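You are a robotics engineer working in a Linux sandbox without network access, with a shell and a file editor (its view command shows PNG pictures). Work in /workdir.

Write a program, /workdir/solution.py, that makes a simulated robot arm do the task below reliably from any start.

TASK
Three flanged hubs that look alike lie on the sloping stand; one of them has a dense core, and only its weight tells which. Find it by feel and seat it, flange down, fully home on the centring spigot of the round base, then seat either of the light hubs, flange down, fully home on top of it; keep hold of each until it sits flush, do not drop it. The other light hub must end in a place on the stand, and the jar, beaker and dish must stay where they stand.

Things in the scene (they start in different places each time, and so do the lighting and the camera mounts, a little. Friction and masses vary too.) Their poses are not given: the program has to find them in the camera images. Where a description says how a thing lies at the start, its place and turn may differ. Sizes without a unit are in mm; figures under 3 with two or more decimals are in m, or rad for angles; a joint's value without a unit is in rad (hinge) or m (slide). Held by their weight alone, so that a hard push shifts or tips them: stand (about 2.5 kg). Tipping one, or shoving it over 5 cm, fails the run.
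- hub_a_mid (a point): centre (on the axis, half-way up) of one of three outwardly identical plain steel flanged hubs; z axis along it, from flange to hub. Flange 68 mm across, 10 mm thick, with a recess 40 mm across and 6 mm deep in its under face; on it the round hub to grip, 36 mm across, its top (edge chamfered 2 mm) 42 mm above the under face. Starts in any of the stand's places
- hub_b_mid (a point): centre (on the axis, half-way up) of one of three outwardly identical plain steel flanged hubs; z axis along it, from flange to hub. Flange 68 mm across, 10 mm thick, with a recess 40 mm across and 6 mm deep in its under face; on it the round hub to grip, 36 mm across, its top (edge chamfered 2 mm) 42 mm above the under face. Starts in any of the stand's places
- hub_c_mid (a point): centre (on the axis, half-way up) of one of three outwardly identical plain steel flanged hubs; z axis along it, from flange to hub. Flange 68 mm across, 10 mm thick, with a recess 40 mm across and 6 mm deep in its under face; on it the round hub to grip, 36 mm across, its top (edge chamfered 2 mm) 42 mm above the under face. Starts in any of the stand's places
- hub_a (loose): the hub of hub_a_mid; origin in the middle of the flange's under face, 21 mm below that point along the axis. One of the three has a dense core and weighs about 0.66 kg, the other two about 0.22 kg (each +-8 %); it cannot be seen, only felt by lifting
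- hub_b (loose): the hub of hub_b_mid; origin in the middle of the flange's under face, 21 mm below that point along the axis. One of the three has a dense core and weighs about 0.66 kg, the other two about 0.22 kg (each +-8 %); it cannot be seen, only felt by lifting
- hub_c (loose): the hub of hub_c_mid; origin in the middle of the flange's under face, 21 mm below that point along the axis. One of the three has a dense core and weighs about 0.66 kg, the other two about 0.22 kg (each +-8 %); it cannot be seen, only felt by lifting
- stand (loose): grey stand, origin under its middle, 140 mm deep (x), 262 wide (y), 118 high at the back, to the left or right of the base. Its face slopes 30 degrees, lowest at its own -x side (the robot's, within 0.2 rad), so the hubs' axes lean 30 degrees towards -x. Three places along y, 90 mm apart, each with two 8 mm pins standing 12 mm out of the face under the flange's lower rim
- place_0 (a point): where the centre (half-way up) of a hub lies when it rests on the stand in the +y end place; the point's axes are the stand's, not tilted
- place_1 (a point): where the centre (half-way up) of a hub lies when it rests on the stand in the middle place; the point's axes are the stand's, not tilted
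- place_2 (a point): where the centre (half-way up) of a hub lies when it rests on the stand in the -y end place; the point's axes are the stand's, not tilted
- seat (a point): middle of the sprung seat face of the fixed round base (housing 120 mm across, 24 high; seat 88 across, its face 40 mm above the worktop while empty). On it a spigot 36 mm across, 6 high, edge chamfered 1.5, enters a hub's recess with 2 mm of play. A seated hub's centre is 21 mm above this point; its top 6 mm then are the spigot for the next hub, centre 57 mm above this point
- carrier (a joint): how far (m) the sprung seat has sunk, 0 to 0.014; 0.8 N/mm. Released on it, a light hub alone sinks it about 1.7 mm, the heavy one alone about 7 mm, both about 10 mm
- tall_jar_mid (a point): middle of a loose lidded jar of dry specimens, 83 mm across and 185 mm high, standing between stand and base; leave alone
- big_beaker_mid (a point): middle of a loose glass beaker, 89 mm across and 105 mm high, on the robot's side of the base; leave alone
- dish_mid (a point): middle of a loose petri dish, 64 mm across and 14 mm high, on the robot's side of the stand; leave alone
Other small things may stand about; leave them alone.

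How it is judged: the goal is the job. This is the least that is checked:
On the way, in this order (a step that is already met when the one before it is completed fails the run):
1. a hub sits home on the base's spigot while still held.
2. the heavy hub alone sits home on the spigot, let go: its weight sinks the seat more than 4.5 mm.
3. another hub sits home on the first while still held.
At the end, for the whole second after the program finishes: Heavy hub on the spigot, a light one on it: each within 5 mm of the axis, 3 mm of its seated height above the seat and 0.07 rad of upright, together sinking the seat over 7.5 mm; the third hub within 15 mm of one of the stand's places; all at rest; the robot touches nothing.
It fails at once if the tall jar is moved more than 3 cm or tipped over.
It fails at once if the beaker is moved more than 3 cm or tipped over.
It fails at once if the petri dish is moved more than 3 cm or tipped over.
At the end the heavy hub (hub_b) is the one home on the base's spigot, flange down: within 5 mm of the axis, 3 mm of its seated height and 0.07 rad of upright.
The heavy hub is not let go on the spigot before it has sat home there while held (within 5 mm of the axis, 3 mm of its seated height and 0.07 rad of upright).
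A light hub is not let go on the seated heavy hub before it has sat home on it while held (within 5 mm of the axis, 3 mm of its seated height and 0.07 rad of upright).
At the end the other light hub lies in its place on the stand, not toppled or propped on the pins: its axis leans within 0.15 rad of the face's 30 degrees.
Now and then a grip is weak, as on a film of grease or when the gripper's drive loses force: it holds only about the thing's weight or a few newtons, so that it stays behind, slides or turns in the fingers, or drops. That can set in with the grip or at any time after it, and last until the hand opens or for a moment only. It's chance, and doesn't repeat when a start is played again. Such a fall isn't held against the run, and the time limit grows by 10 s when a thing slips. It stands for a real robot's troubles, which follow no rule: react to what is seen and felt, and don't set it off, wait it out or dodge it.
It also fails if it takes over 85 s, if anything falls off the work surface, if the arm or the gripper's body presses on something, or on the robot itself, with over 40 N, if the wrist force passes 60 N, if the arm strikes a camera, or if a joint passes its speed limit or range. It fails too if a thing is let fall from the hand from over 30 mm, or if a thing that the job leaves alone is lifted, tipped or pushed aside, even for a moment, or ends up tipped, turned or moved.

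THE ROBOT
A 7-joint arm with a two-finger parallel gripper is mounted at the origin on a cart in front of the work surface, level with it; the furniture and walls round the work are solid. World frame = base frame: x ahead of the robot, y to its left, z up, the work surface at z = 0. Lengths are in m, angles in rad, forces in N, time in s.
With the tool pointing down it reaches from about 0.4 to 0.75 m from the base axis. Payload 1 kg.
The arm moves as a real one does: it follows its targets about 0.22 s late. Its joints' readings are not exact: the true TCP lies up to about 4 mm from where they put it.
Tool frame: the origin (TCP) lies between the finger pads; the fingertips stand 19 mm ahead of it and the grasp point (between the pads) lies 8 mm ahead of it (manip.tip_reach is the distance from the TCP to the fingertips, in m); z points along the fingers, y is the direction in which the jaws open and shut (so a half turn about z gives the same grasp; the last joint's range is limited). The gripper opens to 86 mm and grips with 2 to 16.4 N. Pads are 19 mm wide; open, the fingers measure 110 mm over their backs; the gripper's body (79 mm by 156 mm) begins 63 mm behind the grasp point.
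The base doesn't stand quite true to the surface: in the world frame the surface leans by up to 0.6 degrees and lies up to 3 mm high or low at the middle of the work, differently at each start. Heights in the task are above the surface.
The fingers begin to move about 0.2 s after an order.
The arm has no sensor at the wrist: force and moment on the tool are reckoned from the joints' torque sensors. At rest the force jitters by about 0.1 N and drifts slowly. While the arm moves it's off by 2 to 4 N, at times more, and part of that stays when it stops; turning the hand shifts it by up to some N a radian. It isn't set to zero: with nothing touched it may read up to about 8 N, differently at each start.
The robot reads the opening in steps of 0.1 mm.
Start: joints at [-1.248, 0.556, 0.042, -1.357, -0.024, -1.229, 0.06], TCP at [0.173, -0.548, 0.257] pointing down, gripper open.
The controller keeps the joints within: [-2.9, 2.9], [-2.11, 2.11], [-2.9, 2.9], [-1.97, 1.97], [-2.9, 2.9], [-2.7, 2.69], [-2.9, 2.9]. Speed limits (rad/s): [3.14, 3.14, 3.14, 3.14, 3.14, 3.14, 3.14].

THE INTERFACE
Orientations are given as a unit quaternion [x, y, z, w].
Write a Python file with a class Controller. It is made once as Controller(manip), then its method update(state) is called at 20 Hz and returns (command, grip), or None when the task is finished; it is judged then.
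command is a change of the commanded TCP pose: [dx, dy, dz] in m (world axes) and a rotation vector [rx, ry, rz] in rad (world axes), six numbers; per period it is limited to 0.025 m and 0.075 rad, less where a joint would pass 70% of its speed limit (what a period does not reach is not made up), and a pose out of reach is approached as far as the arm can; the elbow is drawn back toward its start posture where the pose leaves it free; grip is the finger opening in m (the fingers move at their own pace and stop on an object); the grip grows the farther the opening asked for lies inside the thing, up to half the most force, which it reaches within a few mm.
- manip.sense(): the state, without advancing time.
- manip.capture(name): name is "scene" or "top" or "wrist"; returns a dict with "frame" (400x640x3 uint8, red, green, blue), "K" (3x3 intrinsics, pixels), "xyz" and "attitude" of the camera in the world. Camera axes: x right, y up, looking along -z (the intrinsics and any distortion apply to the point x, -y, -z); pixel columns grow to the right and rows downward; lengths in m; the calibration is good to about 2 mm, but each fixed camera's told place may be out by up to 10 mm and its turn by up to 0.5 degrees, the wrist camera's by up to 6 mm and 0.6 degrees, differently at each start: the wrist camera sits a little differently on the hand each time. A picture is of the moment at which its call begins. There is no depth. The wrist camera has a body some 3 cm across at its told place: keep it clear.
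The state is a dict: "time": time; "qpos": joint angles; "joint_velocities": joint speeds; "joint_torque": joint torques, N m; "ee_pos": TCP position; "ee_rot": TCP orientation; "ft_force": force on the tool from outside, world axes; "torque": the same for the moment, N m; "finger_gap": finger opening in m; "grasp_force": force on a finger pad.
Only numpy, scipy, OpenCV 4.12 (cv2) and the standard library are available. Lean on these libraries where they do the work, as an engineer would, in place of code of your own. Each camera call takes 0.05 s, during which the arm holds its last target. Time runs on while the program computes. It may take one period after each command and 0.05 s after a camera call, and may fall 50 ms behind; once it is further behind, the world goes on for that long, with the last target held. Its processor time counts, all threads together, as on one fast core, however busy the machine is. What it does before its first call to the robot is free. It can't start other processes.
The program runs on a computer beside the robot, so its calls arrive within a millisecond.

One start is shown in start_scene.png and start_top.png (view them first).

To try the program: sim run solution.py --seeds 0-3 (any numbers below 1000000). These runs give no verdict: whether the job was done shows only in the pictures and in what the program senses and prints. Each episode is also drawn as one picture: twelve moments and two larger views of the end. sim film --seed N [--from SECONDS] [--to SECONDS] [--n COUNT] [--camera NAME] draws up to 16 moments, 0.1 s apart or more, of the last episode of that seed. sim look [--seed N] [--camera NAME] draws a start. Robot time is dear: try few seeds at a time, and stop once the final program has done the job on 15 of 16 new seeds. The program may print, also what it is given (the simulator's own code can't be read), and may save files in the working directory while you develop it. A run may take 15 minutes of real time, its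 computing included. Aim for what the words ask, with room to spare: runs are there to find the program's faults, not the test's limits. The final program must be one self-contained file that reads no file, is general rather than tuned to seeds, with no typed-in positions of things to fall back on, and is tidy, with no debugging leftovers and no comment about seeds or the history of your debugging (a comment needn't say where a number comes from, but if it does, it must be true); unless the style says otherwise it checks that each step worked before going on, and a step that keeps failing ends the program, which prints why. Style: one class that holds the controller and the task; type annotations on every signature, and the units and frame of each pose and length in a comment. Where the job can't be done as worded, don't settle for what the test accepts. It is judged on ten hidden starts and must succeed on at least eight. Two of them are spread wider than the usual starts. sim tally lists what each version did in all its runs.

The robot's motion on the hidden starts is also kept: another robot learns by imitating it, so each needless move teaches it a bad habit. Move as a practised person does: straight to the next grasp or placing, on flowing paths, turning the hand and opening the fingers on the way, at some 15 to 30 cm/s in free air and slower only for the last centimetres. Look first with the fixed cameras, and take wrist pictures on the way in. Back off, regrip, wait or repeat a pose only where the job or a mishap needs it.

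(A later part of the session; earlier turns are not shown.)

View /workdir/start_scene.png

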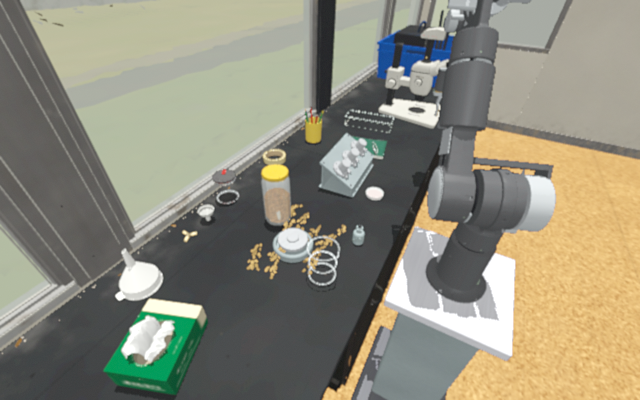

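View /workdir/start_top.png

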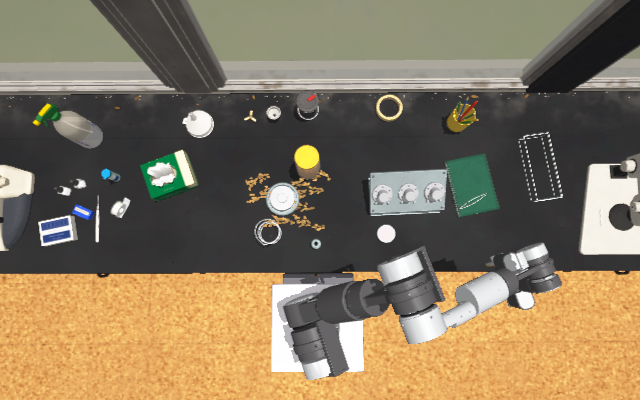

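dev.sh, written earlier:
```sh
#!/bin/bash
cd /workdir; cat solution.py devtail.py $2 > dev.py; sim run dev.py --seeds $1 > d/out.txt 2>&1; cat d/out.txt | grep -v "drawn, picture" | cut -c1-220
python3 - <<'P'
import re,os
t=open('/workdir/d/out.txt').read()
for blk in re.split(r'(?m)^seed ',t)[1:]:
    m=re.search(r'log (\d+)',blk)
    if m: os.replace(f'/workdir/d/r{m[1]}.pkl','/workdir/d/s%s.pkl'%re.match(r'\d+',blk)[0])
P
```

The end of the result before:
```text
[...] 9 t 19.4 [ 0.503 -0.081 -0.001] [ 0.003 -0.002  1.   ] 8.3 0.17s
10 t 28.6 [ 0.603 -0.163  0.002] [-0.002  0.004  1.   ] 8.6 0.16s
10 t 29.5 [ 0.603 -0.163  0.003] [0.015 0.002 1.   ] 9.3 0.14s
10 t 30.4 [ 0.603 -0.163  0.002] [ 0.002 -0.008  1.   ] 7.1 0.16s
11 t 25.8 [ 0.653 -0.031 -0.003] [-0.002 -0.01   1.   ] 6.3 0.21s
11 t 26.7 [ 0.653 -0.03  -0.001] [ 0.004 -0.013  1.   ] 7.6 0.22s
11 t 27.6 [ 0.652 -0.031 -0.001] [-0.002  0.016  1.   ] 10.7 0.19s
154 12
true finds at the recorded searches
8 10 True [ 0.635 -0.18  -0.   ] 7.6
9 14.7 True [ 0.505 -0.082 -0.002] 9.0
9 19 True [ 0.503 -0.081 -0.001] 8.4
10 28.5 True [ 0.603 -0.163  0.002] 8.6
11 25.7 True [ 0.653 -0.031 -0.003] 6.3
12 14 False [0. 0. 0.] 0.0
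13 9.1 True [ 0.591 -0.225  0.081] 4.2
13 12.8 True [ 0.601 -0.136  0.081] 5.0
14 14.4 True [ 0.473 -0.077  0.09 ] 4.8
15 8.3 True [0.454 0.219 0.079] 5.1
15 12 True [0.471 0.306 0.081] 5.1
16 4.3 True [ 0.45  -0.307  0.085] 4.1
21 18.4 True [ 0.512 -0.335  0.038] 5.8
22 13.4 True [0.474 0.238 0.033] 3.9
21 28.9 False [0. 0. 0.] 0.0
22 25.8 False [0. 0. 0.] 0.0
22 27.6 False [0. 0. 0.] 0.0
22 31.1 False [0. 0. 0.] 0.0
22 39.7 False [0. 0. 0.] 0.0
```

```bash
cd /workdir; ./dev.sh 23-24 drop3.py; awk 'length>104{print FILENAME": "FNR": "length}' solution.py; sed -n '1,/def dark_spots/p' solution.py
```

```text
seed 23: ran (38.19 s, 0.99 s of it while the program computed)
  peaks (forces smoothed over 0.04 s; joint_speed as a share of its limit): {'wrist_N': 10.11, 'joint_speed': 0.31}
  printed:
    6.9 s: the hub from place 0 weighs 2.0 N
    11.1 s: the hub from place 1 weighs 2.3 N
    16.6 s: the hub from place 2 weighs 5.8 N
    DROP at 19.2 [0.003 0.003 0.102]
    19.8 s: looking for a hub that got away
      search True [0.001 0.004 0.034] [-0.02  0.14  0.99] 3.9
      seat [-1.2  0.1 34.1] [0.004 0.   ] inhand [-0.7 -0.2 37.5] [ 0.01  0.01 -1.  ] ev 3.4 3.5
    DROP at 32.2 [-0.002  0.006  0.135]
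    32.8 s: looking for a hub that got away
      search False [0.004 0.472 0.079] [-0.49  0.08  0.87] 4.5
      search False [0.004 0.472 0.079] [-0.49  0.08  0.87] 4.5
      search False [0.004 0.472 0.079] [-0.49  0.08  0.87] 4.5
    Stopped: a hub is lost: it is nowhere to be seen standing on its flange
    log 9558
seed 24: ran (36.93 s, 0.88 s of it while the program computed)
  peaks (forces smoothed over 0.04 s; joint_speed as a share of its limit): {'wrist_N': 18.59, 'joint_speed': 0.35}
  printed:
    4.1 s: the hub from place 2 weighs 2.1 N
    8.3 s: the hub from place 1 weighs 2.1 N
    12.5 s: the hub from place 0 weighs 7.2 N
    DROP at 14.7 [ 0.004 -0.017  0.115]
    15.4 s: looking for a hub that got away
      search True [ 0.005 -0.002  0.036] [ 0.04 -0.02  1.  ] 6.2
      seat [ 2.1  0.3 33.9] [ 0.003 -0.   ] inhand [ 1.7 -0.3 36.9] [-0.06  0.01 -1.  ] ev 2.7 3.6
    24.4 s: the hub slips, gripping it again
    DROP at 30.6 [ 0.006 -0.052  0.141]
    31.2 s: looking for a hub that got away
      search False [ 0.01  -0.474  0.077] [-0.51 -0.01  0.86] 5.5
      search False [ 0.01  -0.474  0.077] [-0.51 -0.01  0.86] 5.5
      search False [ 0.01  -0.474  0.077] [-0.51 -0.01  0.86] 5.5
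    Stopped: a hub is lost: it is nowhere to be seen standing on its flange
    log 19059
2 run
solution.py: 142: 105
solution.py: 561: 105
solution.py: 725: 106
solution.py: 1058: 105
"""Find the heavy hub by weighing, seat it on the base, and seat a light hub on it.

Units are m, rad, N and s; image measures are in pixels. A Pose is a 4x4 matrix, in the
world frame unless its comment names another. A hub's own frame has its origin in the middle
of the flange's under face and z towards the top; the base's has its origin on the worktop.
"""
from collections import deque
from itertools import product
from types import SimpleNamespace
from typing import Any, Callable, Generator, Optional, Sequence

import cv2
import numpy as np
from scipy.spatial.transform import Rotation

Array = np.ndarray
Pose = np.ndarray
View = SimpleNamespace  # a picture: K, camera (Pose), tool (Pose), light, shade, free
Body = SimpleNamespace  # a tracked thing: pose, cov (6x6, shift and turn), parts, in_hand, seen
Steps = Generator[None, None, Any]  # yields once a control period

UP = np.array([0.0, 0.0, 1.0])
ALL_AXES, HEIGHT_ONLY, NO_AXES = np.ones(6), np.eye(6)[2], np.zeros(6)
PERIOD = 0.05  # s

# Things, in m in their own frames. A part is a convex solid given by its (radius, height) rims.
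HUB_PARTS = (((0.034, 0.0), (0.034, 0.010)), ((0.018, 0.010), (0.018, 0.040), (0.016, 0.042)))
HOLE_CIRCLE, FLANGE_TOP = 0.027, 0.010  # the flange's six dark bolt holes: radius, height
HUB_WIDTH, HUB_STEP = 0.036, 0.036  # width to grip; height that a stacked hub adds
HOUSING = ((0.0596, 0.0), (0.0596, 0.020), (0.0584, 0.0228), (0.0556, 0.024))  # faceted: mean radii
SEAT_RADIUS, SEAT_HEIGHT, SPIGOT_HEIGHT = 0.044, 0.040, 0.006
SINK_HEAVY, SINK_BOTH = 0.007, 0.010  # how far the seat sinks
SLOPE, PITCH, PLACE_HEIGHT = np.pi / 6, 0.090, 0.082  # stand: rad; places' spacing and height
STAND_HALF = np.array([0.070, 0.131])  # half its depth and width
JAR_RADIUS, JAR_HEIGHT, BEAKER_RADIUS, BEAKER_HEIGHT = 0.042, 0.185, 0.045, 0.105
HEAVY_WEIGHT, LIGHT_WEIGHT = 6.5, 2.2  # N
WEIGHT_DIVIDE = (HEAVY_WEIGHT + LIGHT_WEIGHT) / 2

# Arm: joint axis (1 = y, 2 = z), its sign, and the offset (m) to the next joint.
SHOULDER_HEIGHT = 0.2822
LINKS = ((2, 1, (0, 0.0943, 0)), (1, 1, (0, 0, 0.4531)), (2, 1, (0, -0.0725, 0)),
         (1, -1, (0, 0, 0.3519)), (2, 1, (0, -0.0459, 0)), (1, -1, (0, 0, 0.2902)),
         (2, 1, (0, 0, 0)))
EASY_JOINTS = np.array([[-2.7, -1.9, -1.0, -1.88, -1.6, -2.4, -2.5],
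                        [2.7, 1.9, 1.0, -0.60, 1.6, -0.30, 2.5]])  # rad, well inside the limits
ARM_DELAY, ARM_LAG = 0.166, 0.091  # s: dead time and time constant behind the targets
DRAG = 0.55  # N: the force reading's error against the direction of travel

# Hand, in m in the tool frame.
GRASP_POINT = np.array([0.0, 0.0, 0.008])
PAD_X, PAD_Z, PAD_THICKNESS = (-0.0095, 0.0095), (-0.006, 0.015), 0.003  # visible orange pad
OPEN, SHUT = 0.060, 0.020  # finger openings asked for
PINCHED = 0.0015  # this much inside a hub's width, the pads hold only its chamfer
GRIP_HEIGHT = 0.028  # of the grasp point above a hub's under face

SPEED, ACCELERATION, TURN_RATE = 0.25, 0.55, 0.9  # m/s, m/s^2, rad/s
CARRY_HEIGHT = 0.175  # m, TCP: a held flange clears the stand and the beaker
FARTHEST = 0.68  # m ahead of the robot for a detour
TEST_LIFT = 0.024  # m, for weighing
PICTURE_INTERVAL = 0.3  # s
TRIES = 5  # of any one step
# m, world: how far beside the measured axis each try at seating aims
SEAT_TRIES = 0.002 * np.array([(0, 0, 0), (0, 0, 0), (1, 0, 0), (-1, 0, 0), (0, 1, 0), (0, -1, 0)])


class Controller:
    """Runs the task as a generator that moves a reference pose, which the arm is made to follow."""

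    def __init__(self, manip: Any) -> None:
        self.manip = manip
        self.task = self.run()
        self.state: dict = {}
        self.tool: Pose = np.eye(4)  # measured
        self.reference: Pose = np.eye(4)  # where the tool should go
        self.expected: Pose = np.eye(4)  # the reference as a lagging arm follows it
        self.sent: Pose = np.eye(4)  # sum of all commands
        self.velocity = np.zeros(3)  # m/s, world: of the reference when the last move ended
        self.trim = np.zeros(6)  # m and rad, world axes: added to the reference
        self.trimming = ALL_AXES  # which parts of the trim may change
        self.history: deque = deque(maxlen=12)  # (time, reference)
        self.forces: deque = deque(maxlen=400)  # readings of the upward force
        self.opening = 0.086  # m
        self.last_picture = -1.0  # s
        self.mount_fits: list[Array] = []  # m, tool frame: wrist camera's shift from its told place
        self.hubs: list[Body] = []
        self.places: list[Pose] = []  # of a hub at rest in each place of the stand
        self.base = Body()
        self.jar, self.beaker = np.zeros(2), np.zeros(2)  # m, world x and y
        self.on_stand = [0, 1, 2]  # the hubs that belong there
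        self.stand_seen = False  # by the wrist camera
        self.untouched = True  # no hub has been gripped yet
        self.held: Optional[Body] = None  # its pose is in the tool frame

    # ------------------------------------------------------------------ control

    def update(self, state: dict) -> Optional[tuple[Array, float]]:
        """Advance the task; return the change of the TCP target (m, rad, world) and the opening."""
        elapsed = state["time"] - self.state.get("time", state["time"])
        self.state, before = state, self.tool
        self.tool = self.pose(state["ee_pos"], Rotation.from_quat(state["ee_rot"]).as_matrix())
        if self.history:
            self.update_trim(elapsed)
            self.record_force((self.tool - before)[:3, 3] / max(elapsed, 1e-3))
        else:
            self.reference = self.expected = self.sent = self.tool
            self.history.append((state["time"], self.tool))
        try:
            if self.forces and abs(self.forces[-1].force - self.forces[0].force) > 30.0:
                raise RuntimeError("the hand has run into something")
            next(self.task)
        except StopIteration:
            return None
        except RuntimeError as reason:
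            print(f"Stopped: {reason}")
            return None
        self.history.append((self.clock(), self.reference))
        step = self.difference(self.nudge(self.reference, self.trim), self.sent)
        step /= max(1.0, np.linalg.norm(step[:3]) / 0.0245, np.linalg.norm(step[3:]) / 0.073)
        self.sent = self.nudge(self.sent, step)
        return step, self.opening

    def update_trim(self, elapsed: float) -> None:
        """Integrate away the part of the tracking error that the arm's lag does not explain.

        The first seconds find the standing offset; after them only slow motion counts.
        """
        times = [time for time, _ in self.history]
        ahead = np.array([self.difference(pose, self.expected) for _, pose in self.history])
        then = self.state["time"] - ARM_DELAY - elapsed / 2
        delayed = np.array([np.interp(then, times, column) for column in ahead.T])
        self.expected = self.nudge(self.expected, delayed * (1 - np.exp(-elapsed / ARM_LAG)))
        speed = np.linalg.norm(delayed[:3]) / ARM_LAG
        gain = 1.5 / (1 + min((speed / 0.04) ** 2, self.state["time"] ** 2 / 3))  # 1/s
        error = self.difference(self.expected, self.tool) * self.trimming
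        self.trim = (self.trim + gain * min(elapsed, 0.1) * error).clip(-0.04, 0.04)

    def clock(self) -> float:
        return self.manip.sense()["time"]

    def record_force(self, velocity: Array) -> None:
        """Keep the upward force. Its error averages out only while the joints move."""
        force = self.state["ft_force"][2] + DRAG * velocity[2] / np.hypot(np.linalg.norm(velocity), 0.01)
        worth = np.clip(np.linalg.norm(self.state["joint_velocities"]) / 0.2, 0.05, 1.0)
        self.forces.append(SimpleNamespace(time=self.state["time"], force=force, worth=worth,
                                           tool=self.tool, empty=self.state["finger_gap"] > 0.05))

    def mean_force(self, counts: Callable[[SimpleNamespace], bool], enough: float = np.inf) -> float:
        """Upward force (N) over the latest readings that count, taken with the hand turned as now."""
        readings = [reading for reading in reversed(self.forces) if counts(reading)
                    and np.linalg.norm(reading.tool[:3, :3] - self.tool[:3, :3]) < 0.2]
        if not readings:
            return self.forces[-1].force
        forces, worths = np.transpose([(reading.force, reading.worth) for reading in readings])
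        return float(np.average(forces, weights=worths * (np.cumsum(worths) < enough)))

    # ----------------------------------------------------------------- geometry

    @staticmethod
    def pose(position: Sequence[float], rotation: Array = np.eye(3)) -> Pose:
        pose = np.eye(4)
        pose[:3, :3], pose[:3, 3] = rotation, position
        return pose

    @staticmethod
    def turn(rotation_vector: Sequence[float]) -> Array:
        return cv2.Rodrigues(np.asarray(rotation_vector, float))[0]

    @staticmethod
    def apply(pose: Pose, points: Array) -> Array:
        return points @ pose[:3, :3].T + pose[:3, 3]

    @classmethod
    def nudge(cls, pose: Pose, change: Array) -> Pose:
        """Shift (m) and turn (rad) a pose about its origin, in the axes of its parent frame."""
        return cls.pose(pose[:3, 3] + change[:3], cls.turn(change[3:]) @ pose[:3, :3])

    @classmethod
    def shifted(cls, pose: Pose, shift: Array) -> Pose:
        return cls.pose(pose[:3, 3] + shift, pose[:3, :3])

    @staticmethod
    def difference(pose: Pose, origin: Pose) -> Array:
        """The nudge that takes origin to pose."""
        turn = Rotation.from_matrix(pose[:3, :3] @ origin[:3, :3].T).as_rotvec()
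        return np.r_[pose[:3, 3] - origin[:3, 3], turn]

    @staticmethod
    def swing(axis: Array, onto: Array) -> Array:
        """The least rotation that takes one direction onto another."""
        return Rotation.align_vectors(onto, axis)[0].as_matrix()

    @staticmethod
    def rims(part: Sequence[tuple[float, float]], count: int = 60) -> Array:
        """Points (m, the thing's frame) round the rims of a part."""
        angle = np.linspace(0, 2 * np.pi, count, endpoint=False)
        return np.vstack([np.c_[radius * np.cos(angle), radius * np.sin(angle), np.full(count, z)]
                          for radius, z in part])

    # ------------------------------------------------------------------- vision

    def project(self, view: View, pose: Pose, points: Array) -> Array:
        """Pixels of points (m) given in the frame of a pose."""
        rays = self.apply(np.linalg.inv(view.camera) @ pose, points) * (1, -1, -1)
        return (rays @ view.K.T)[:, :2] / np.maximum(rays[:, 2:], 0.01)

    def hull(self, view: View, pose: Pose, points: Array) -> Array:
        return cv2.convexHull(self.project(view, pose, points).astype(np.float32))

    @staticmethod
    def sample(image: Array, pixels: Array) -> Array:
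        """Image values at a grid (rows, columns, 2) of pixels; zero outside the image."""
        return cv2.remap(image, pixels.astype(np.float32), None, cv2.INTER_LINEAR)

    def picture(self, name: str) -> View:
        state = self.manip.sense()
        shot = self.manip.capture(name)
        view = View(K=shot["K"], frame=shot["frame"], gap=state["finger_gap"], time=state["time"])
        view.camera = self.pose(shot["xyz"], Rotation.from_quat(shot["attitude"]).as_matrix())
        view.tool = self.pose(state["ee_pos"], Rotation.from_quat(state["ee_rot"]).as_matrix())
        return view

    def wrist_picture(self) -> View:
        """A picture with its camera pose calibrated and the hand masked out."""
        view = self.picture("wrist")
        self.last_picture = view.time
        if self.held is None and len(self.mount_fits) < 11:
            self.fit_mount(view)
        if self.mount_fits:
            view.camera[:3, 3] += view.tool[:3, :3] @ np.median(self.mount_fits, axis=0)
        red, green, blue = cv2.split(view.frame)
        least, most = cv2.min(cv2.min(red, green), blue), cv2.max(cv2.max(red, green), blue)
        tint = cv2.subtract(cv2.subtract(most, least), 25)
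        view.light = cv2.subtract(least, tint).astype(np.float32)  # only grey things are light
        view.free = np.full(red.shape, 255, np.uint8)
        for block in self.hand_blocks(view.gap):
            cv2.fillConvexPoly(view.free, self.hull(view, view.tool, block).astype(np.int32), 0)
        return view

    @staticmethod
    def hand_blocks(gap: float) -> list[Array]:
        """Corners (m, tool frame) of convex blocks that cover the hand's body and fingers."""
        blocks = [np.array(list(product((-0.02, 0.021), (-0.078, 0.078), (-0.075, -0.10))))]
        for side in (-1, 1):
            tip = product((-0.0105, 0.0105), (-0.001, 0.008), (0.017, -0.008))
            root = product((-0.012, 0.013), (0.008, 0.022), (-0.058,))
            slide = product((-0.014, 0.016), (0.008, 0.060), (-0.055, -0.075))
            for corners in ([*tip, *root], list(slide)):
                blocks.append((np.array(corners) + (0, gap / 2, 0)) * (1, side, 1))
        return blocks

    def fit_mount(self, view: View) -> None:
        """Measure the wrist camera's shift on the hand from where it sees the two orange pads."""
        red, _, blue = cv2.split(view.frame.astype(np.float32))
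        orange = (red - blue > 0.25 * (red + blue + 10)).astype(np.uint8)
        _, _, stats, centres = cv2.connectedComponentsWithStats(orange)
        pads = [np.array(list(product(PAD_X, (side * view.gap / 2,
                                              side * (view.gap / 2 + PAD_THICKNESS)), PAD_Z)))
                for side in (-1, 1)]

        def blobs(shift: Array) -> Array:
            moments = [cv2.moments(self.hull(view, view.tool, pad - shift)) for pad in pads]
            return np.array([(m["m10"] / m["m00"], m["m01"] / m["m00"], m["m00"]) for m in moments])

        found = []
        for column, row, area in blobs(np.zeros(3)):
            near = np.linalg.norm(centres - (column, row), axis=1) < 22
            match = np.flatnonzero(near & (abs(stats[:, cv2.CC_STAT_AREA] / area - 1.05) < 0.2))
            if len(match) != 1:
                return
            found.extend(centres[match[0]])
        shift = np.zeros(3)
        for _ in range(3):
            now = blobs(shift)[:, :2].ravel()
            slopes = [(blobs(shift + 1e-3 * axis)[:, :2].ravel() - now) / 1e-3 for axis in np.eye(3)]
            shift += np.linalg.lstsq(np.transpose(slopes), found - now, rcond=None)[0]
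        if np.abs(shift).max() < 0.012:
            self.mount_fits.append(shift)

    def survey(self) -> None:
        """Find the stand, base, jar and beaker, to a centimetre or two, in the top picture."""
        view = self.picture("top")
        cell = 0.004  # m
        grid = np.stack(np.meshgrid(np.arange(0.26, 0.88, cell), np.arange(-0.62, 0.62, cell),
                                    indexing="ij"), -1)
        x, y = np.mgrid[-42:43, -42:43] * cell

        def plan(height: float, low: tuple, high: tuple) -> Array:
            pixels = self.project(view, self.pose(height * UP),
                                  np.pad(grid.reshape(-1, 2), ((0, 0), (0, 1))))
            colour = self.sample(view.frame, pixels.reshape(grid.shape))
            return cv2.inRange(cv2.cvtColor(colour, cv2.COLOR_RGB2HSV), low, high) / np.float32(255)

        def match(mask: Array, distance: Array) -> tuple[float, Array]:
            inside, round_it = distance < 0, (distance > 0) & (distance < 0.013)
            kernel = (inside / inside.sum() - round_it / round_it.sum()).astype(np.float32)
            score = cv2.filter2D(mask, -1, kernel, borderType=cv2.BORDER_CONSTANT)
            near_peak = np.linalg.norm(grid - grid.reshape(-1, 2)[score.argmax()], axis=2) < 0.02
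            return score.max(), grid[near_peak & (score >= 0.97 * score.max())].mean(axis=0)

        grey = (0, 0, 95), (180, 60, 255)
        mask, stands = plan(PLACE_HEIGHT, *grey), []
        for yaw in np.arange(-0.36, 0.37, 0.04):
            deep, wide = x * np.cos(yaw) + y * np.sin(yaw), y * np.cos(yaw) - x * np.sin(yaw)
            stands.append((*match(mask, np.maximum(abs(deep) - 0.078, abs(wide) - 0.131)), yaw))
        stand_score, stand, yaw = max(stands, key=lambda found: found[0])
        base_score, base = match(plan(0.024, *grey), np.hypot(x, y) - HOUSING[0][0])
        jar_score, self.jar = match(plan(JAR_HEIGHT, (20, 110, 120), (38, 255, 255)),
                                    np.hypot(x, y) - JAR_RADIUS)
        near_base = np.linalg.norm(grid - base + (0.14, 0.0), axis=2) < 0.13
        near_base &= np.linalg.norm(grid - base, axis=2) > HOUSING[0][0] + 0.015
        _, self.beaker = match(plan(BEAKER_HEIGHT / 2, *grey) * near_base,  # only its rings show
                               abs(np.hypot(x, y) - BEAKER_RADIUS + 0.003) - 0.012)
        if min(stand_score, base_score, jar_score) < 0.5:
            raise RuntimeError("the top camera does not show the stand, the base and the jar")
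        self.set_places(np.r_[stand, PLACE_HEIGHT], yaw)
        self.hubs = [self.body(place, HUB_PARTS, (0.015, 0.015, 0.005), 0.03)
                     for place in self.places]
        self.base = self.body(self.pose(np.r_[base, 0.0]), self.base_parts(0.0),
                              (0.012, 0.012, 0.004), 0.003)

    def set_places(self, middle: Array, yaw: float) -> None:
        """Lay out the places from the middle one's position (m, world) and the stand's yaw."""
        face = self.turn(yaw * UP) @ self.turn((0, -SLOPE, 0))
        self.places = [self.pose(middle + step * PITCH * face[:, 1], face) for step in (1, 0, -1)]

    @staticmethod
    def base_parts(sink: float) -> tuple:
        return HOUSING, ((SEAT_RADIUS, 0.024), (SEAT_RADIUS, SEAT_HEIGHT - sink))

    @staticmethod
    def body(pose: Pose, parts: tuple, spread: Sequence[float], tilt: float) -> Body:
        """A tracked thing, unsure by spread (m, per axis) and tilt (rad); its spin is unknown."""
        cov = np.diag(np.square([*spread, tilt, tilt, tilt]))
        cov[3:, 3:] += np.outer(pose[:3, 2], pose[:3, 2]) * (0.3 if parts is HUB_PARTS else 0) ** 2
        return Body(pose=pose, cov=cov, parts=parts, in_hand=False, seen=-1.0, eye=None, evidence=0.0)

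    def dark_spots(self, view: View, pose: Pose, free: Array, reach: float) -> tuple[Array, Array]:
```

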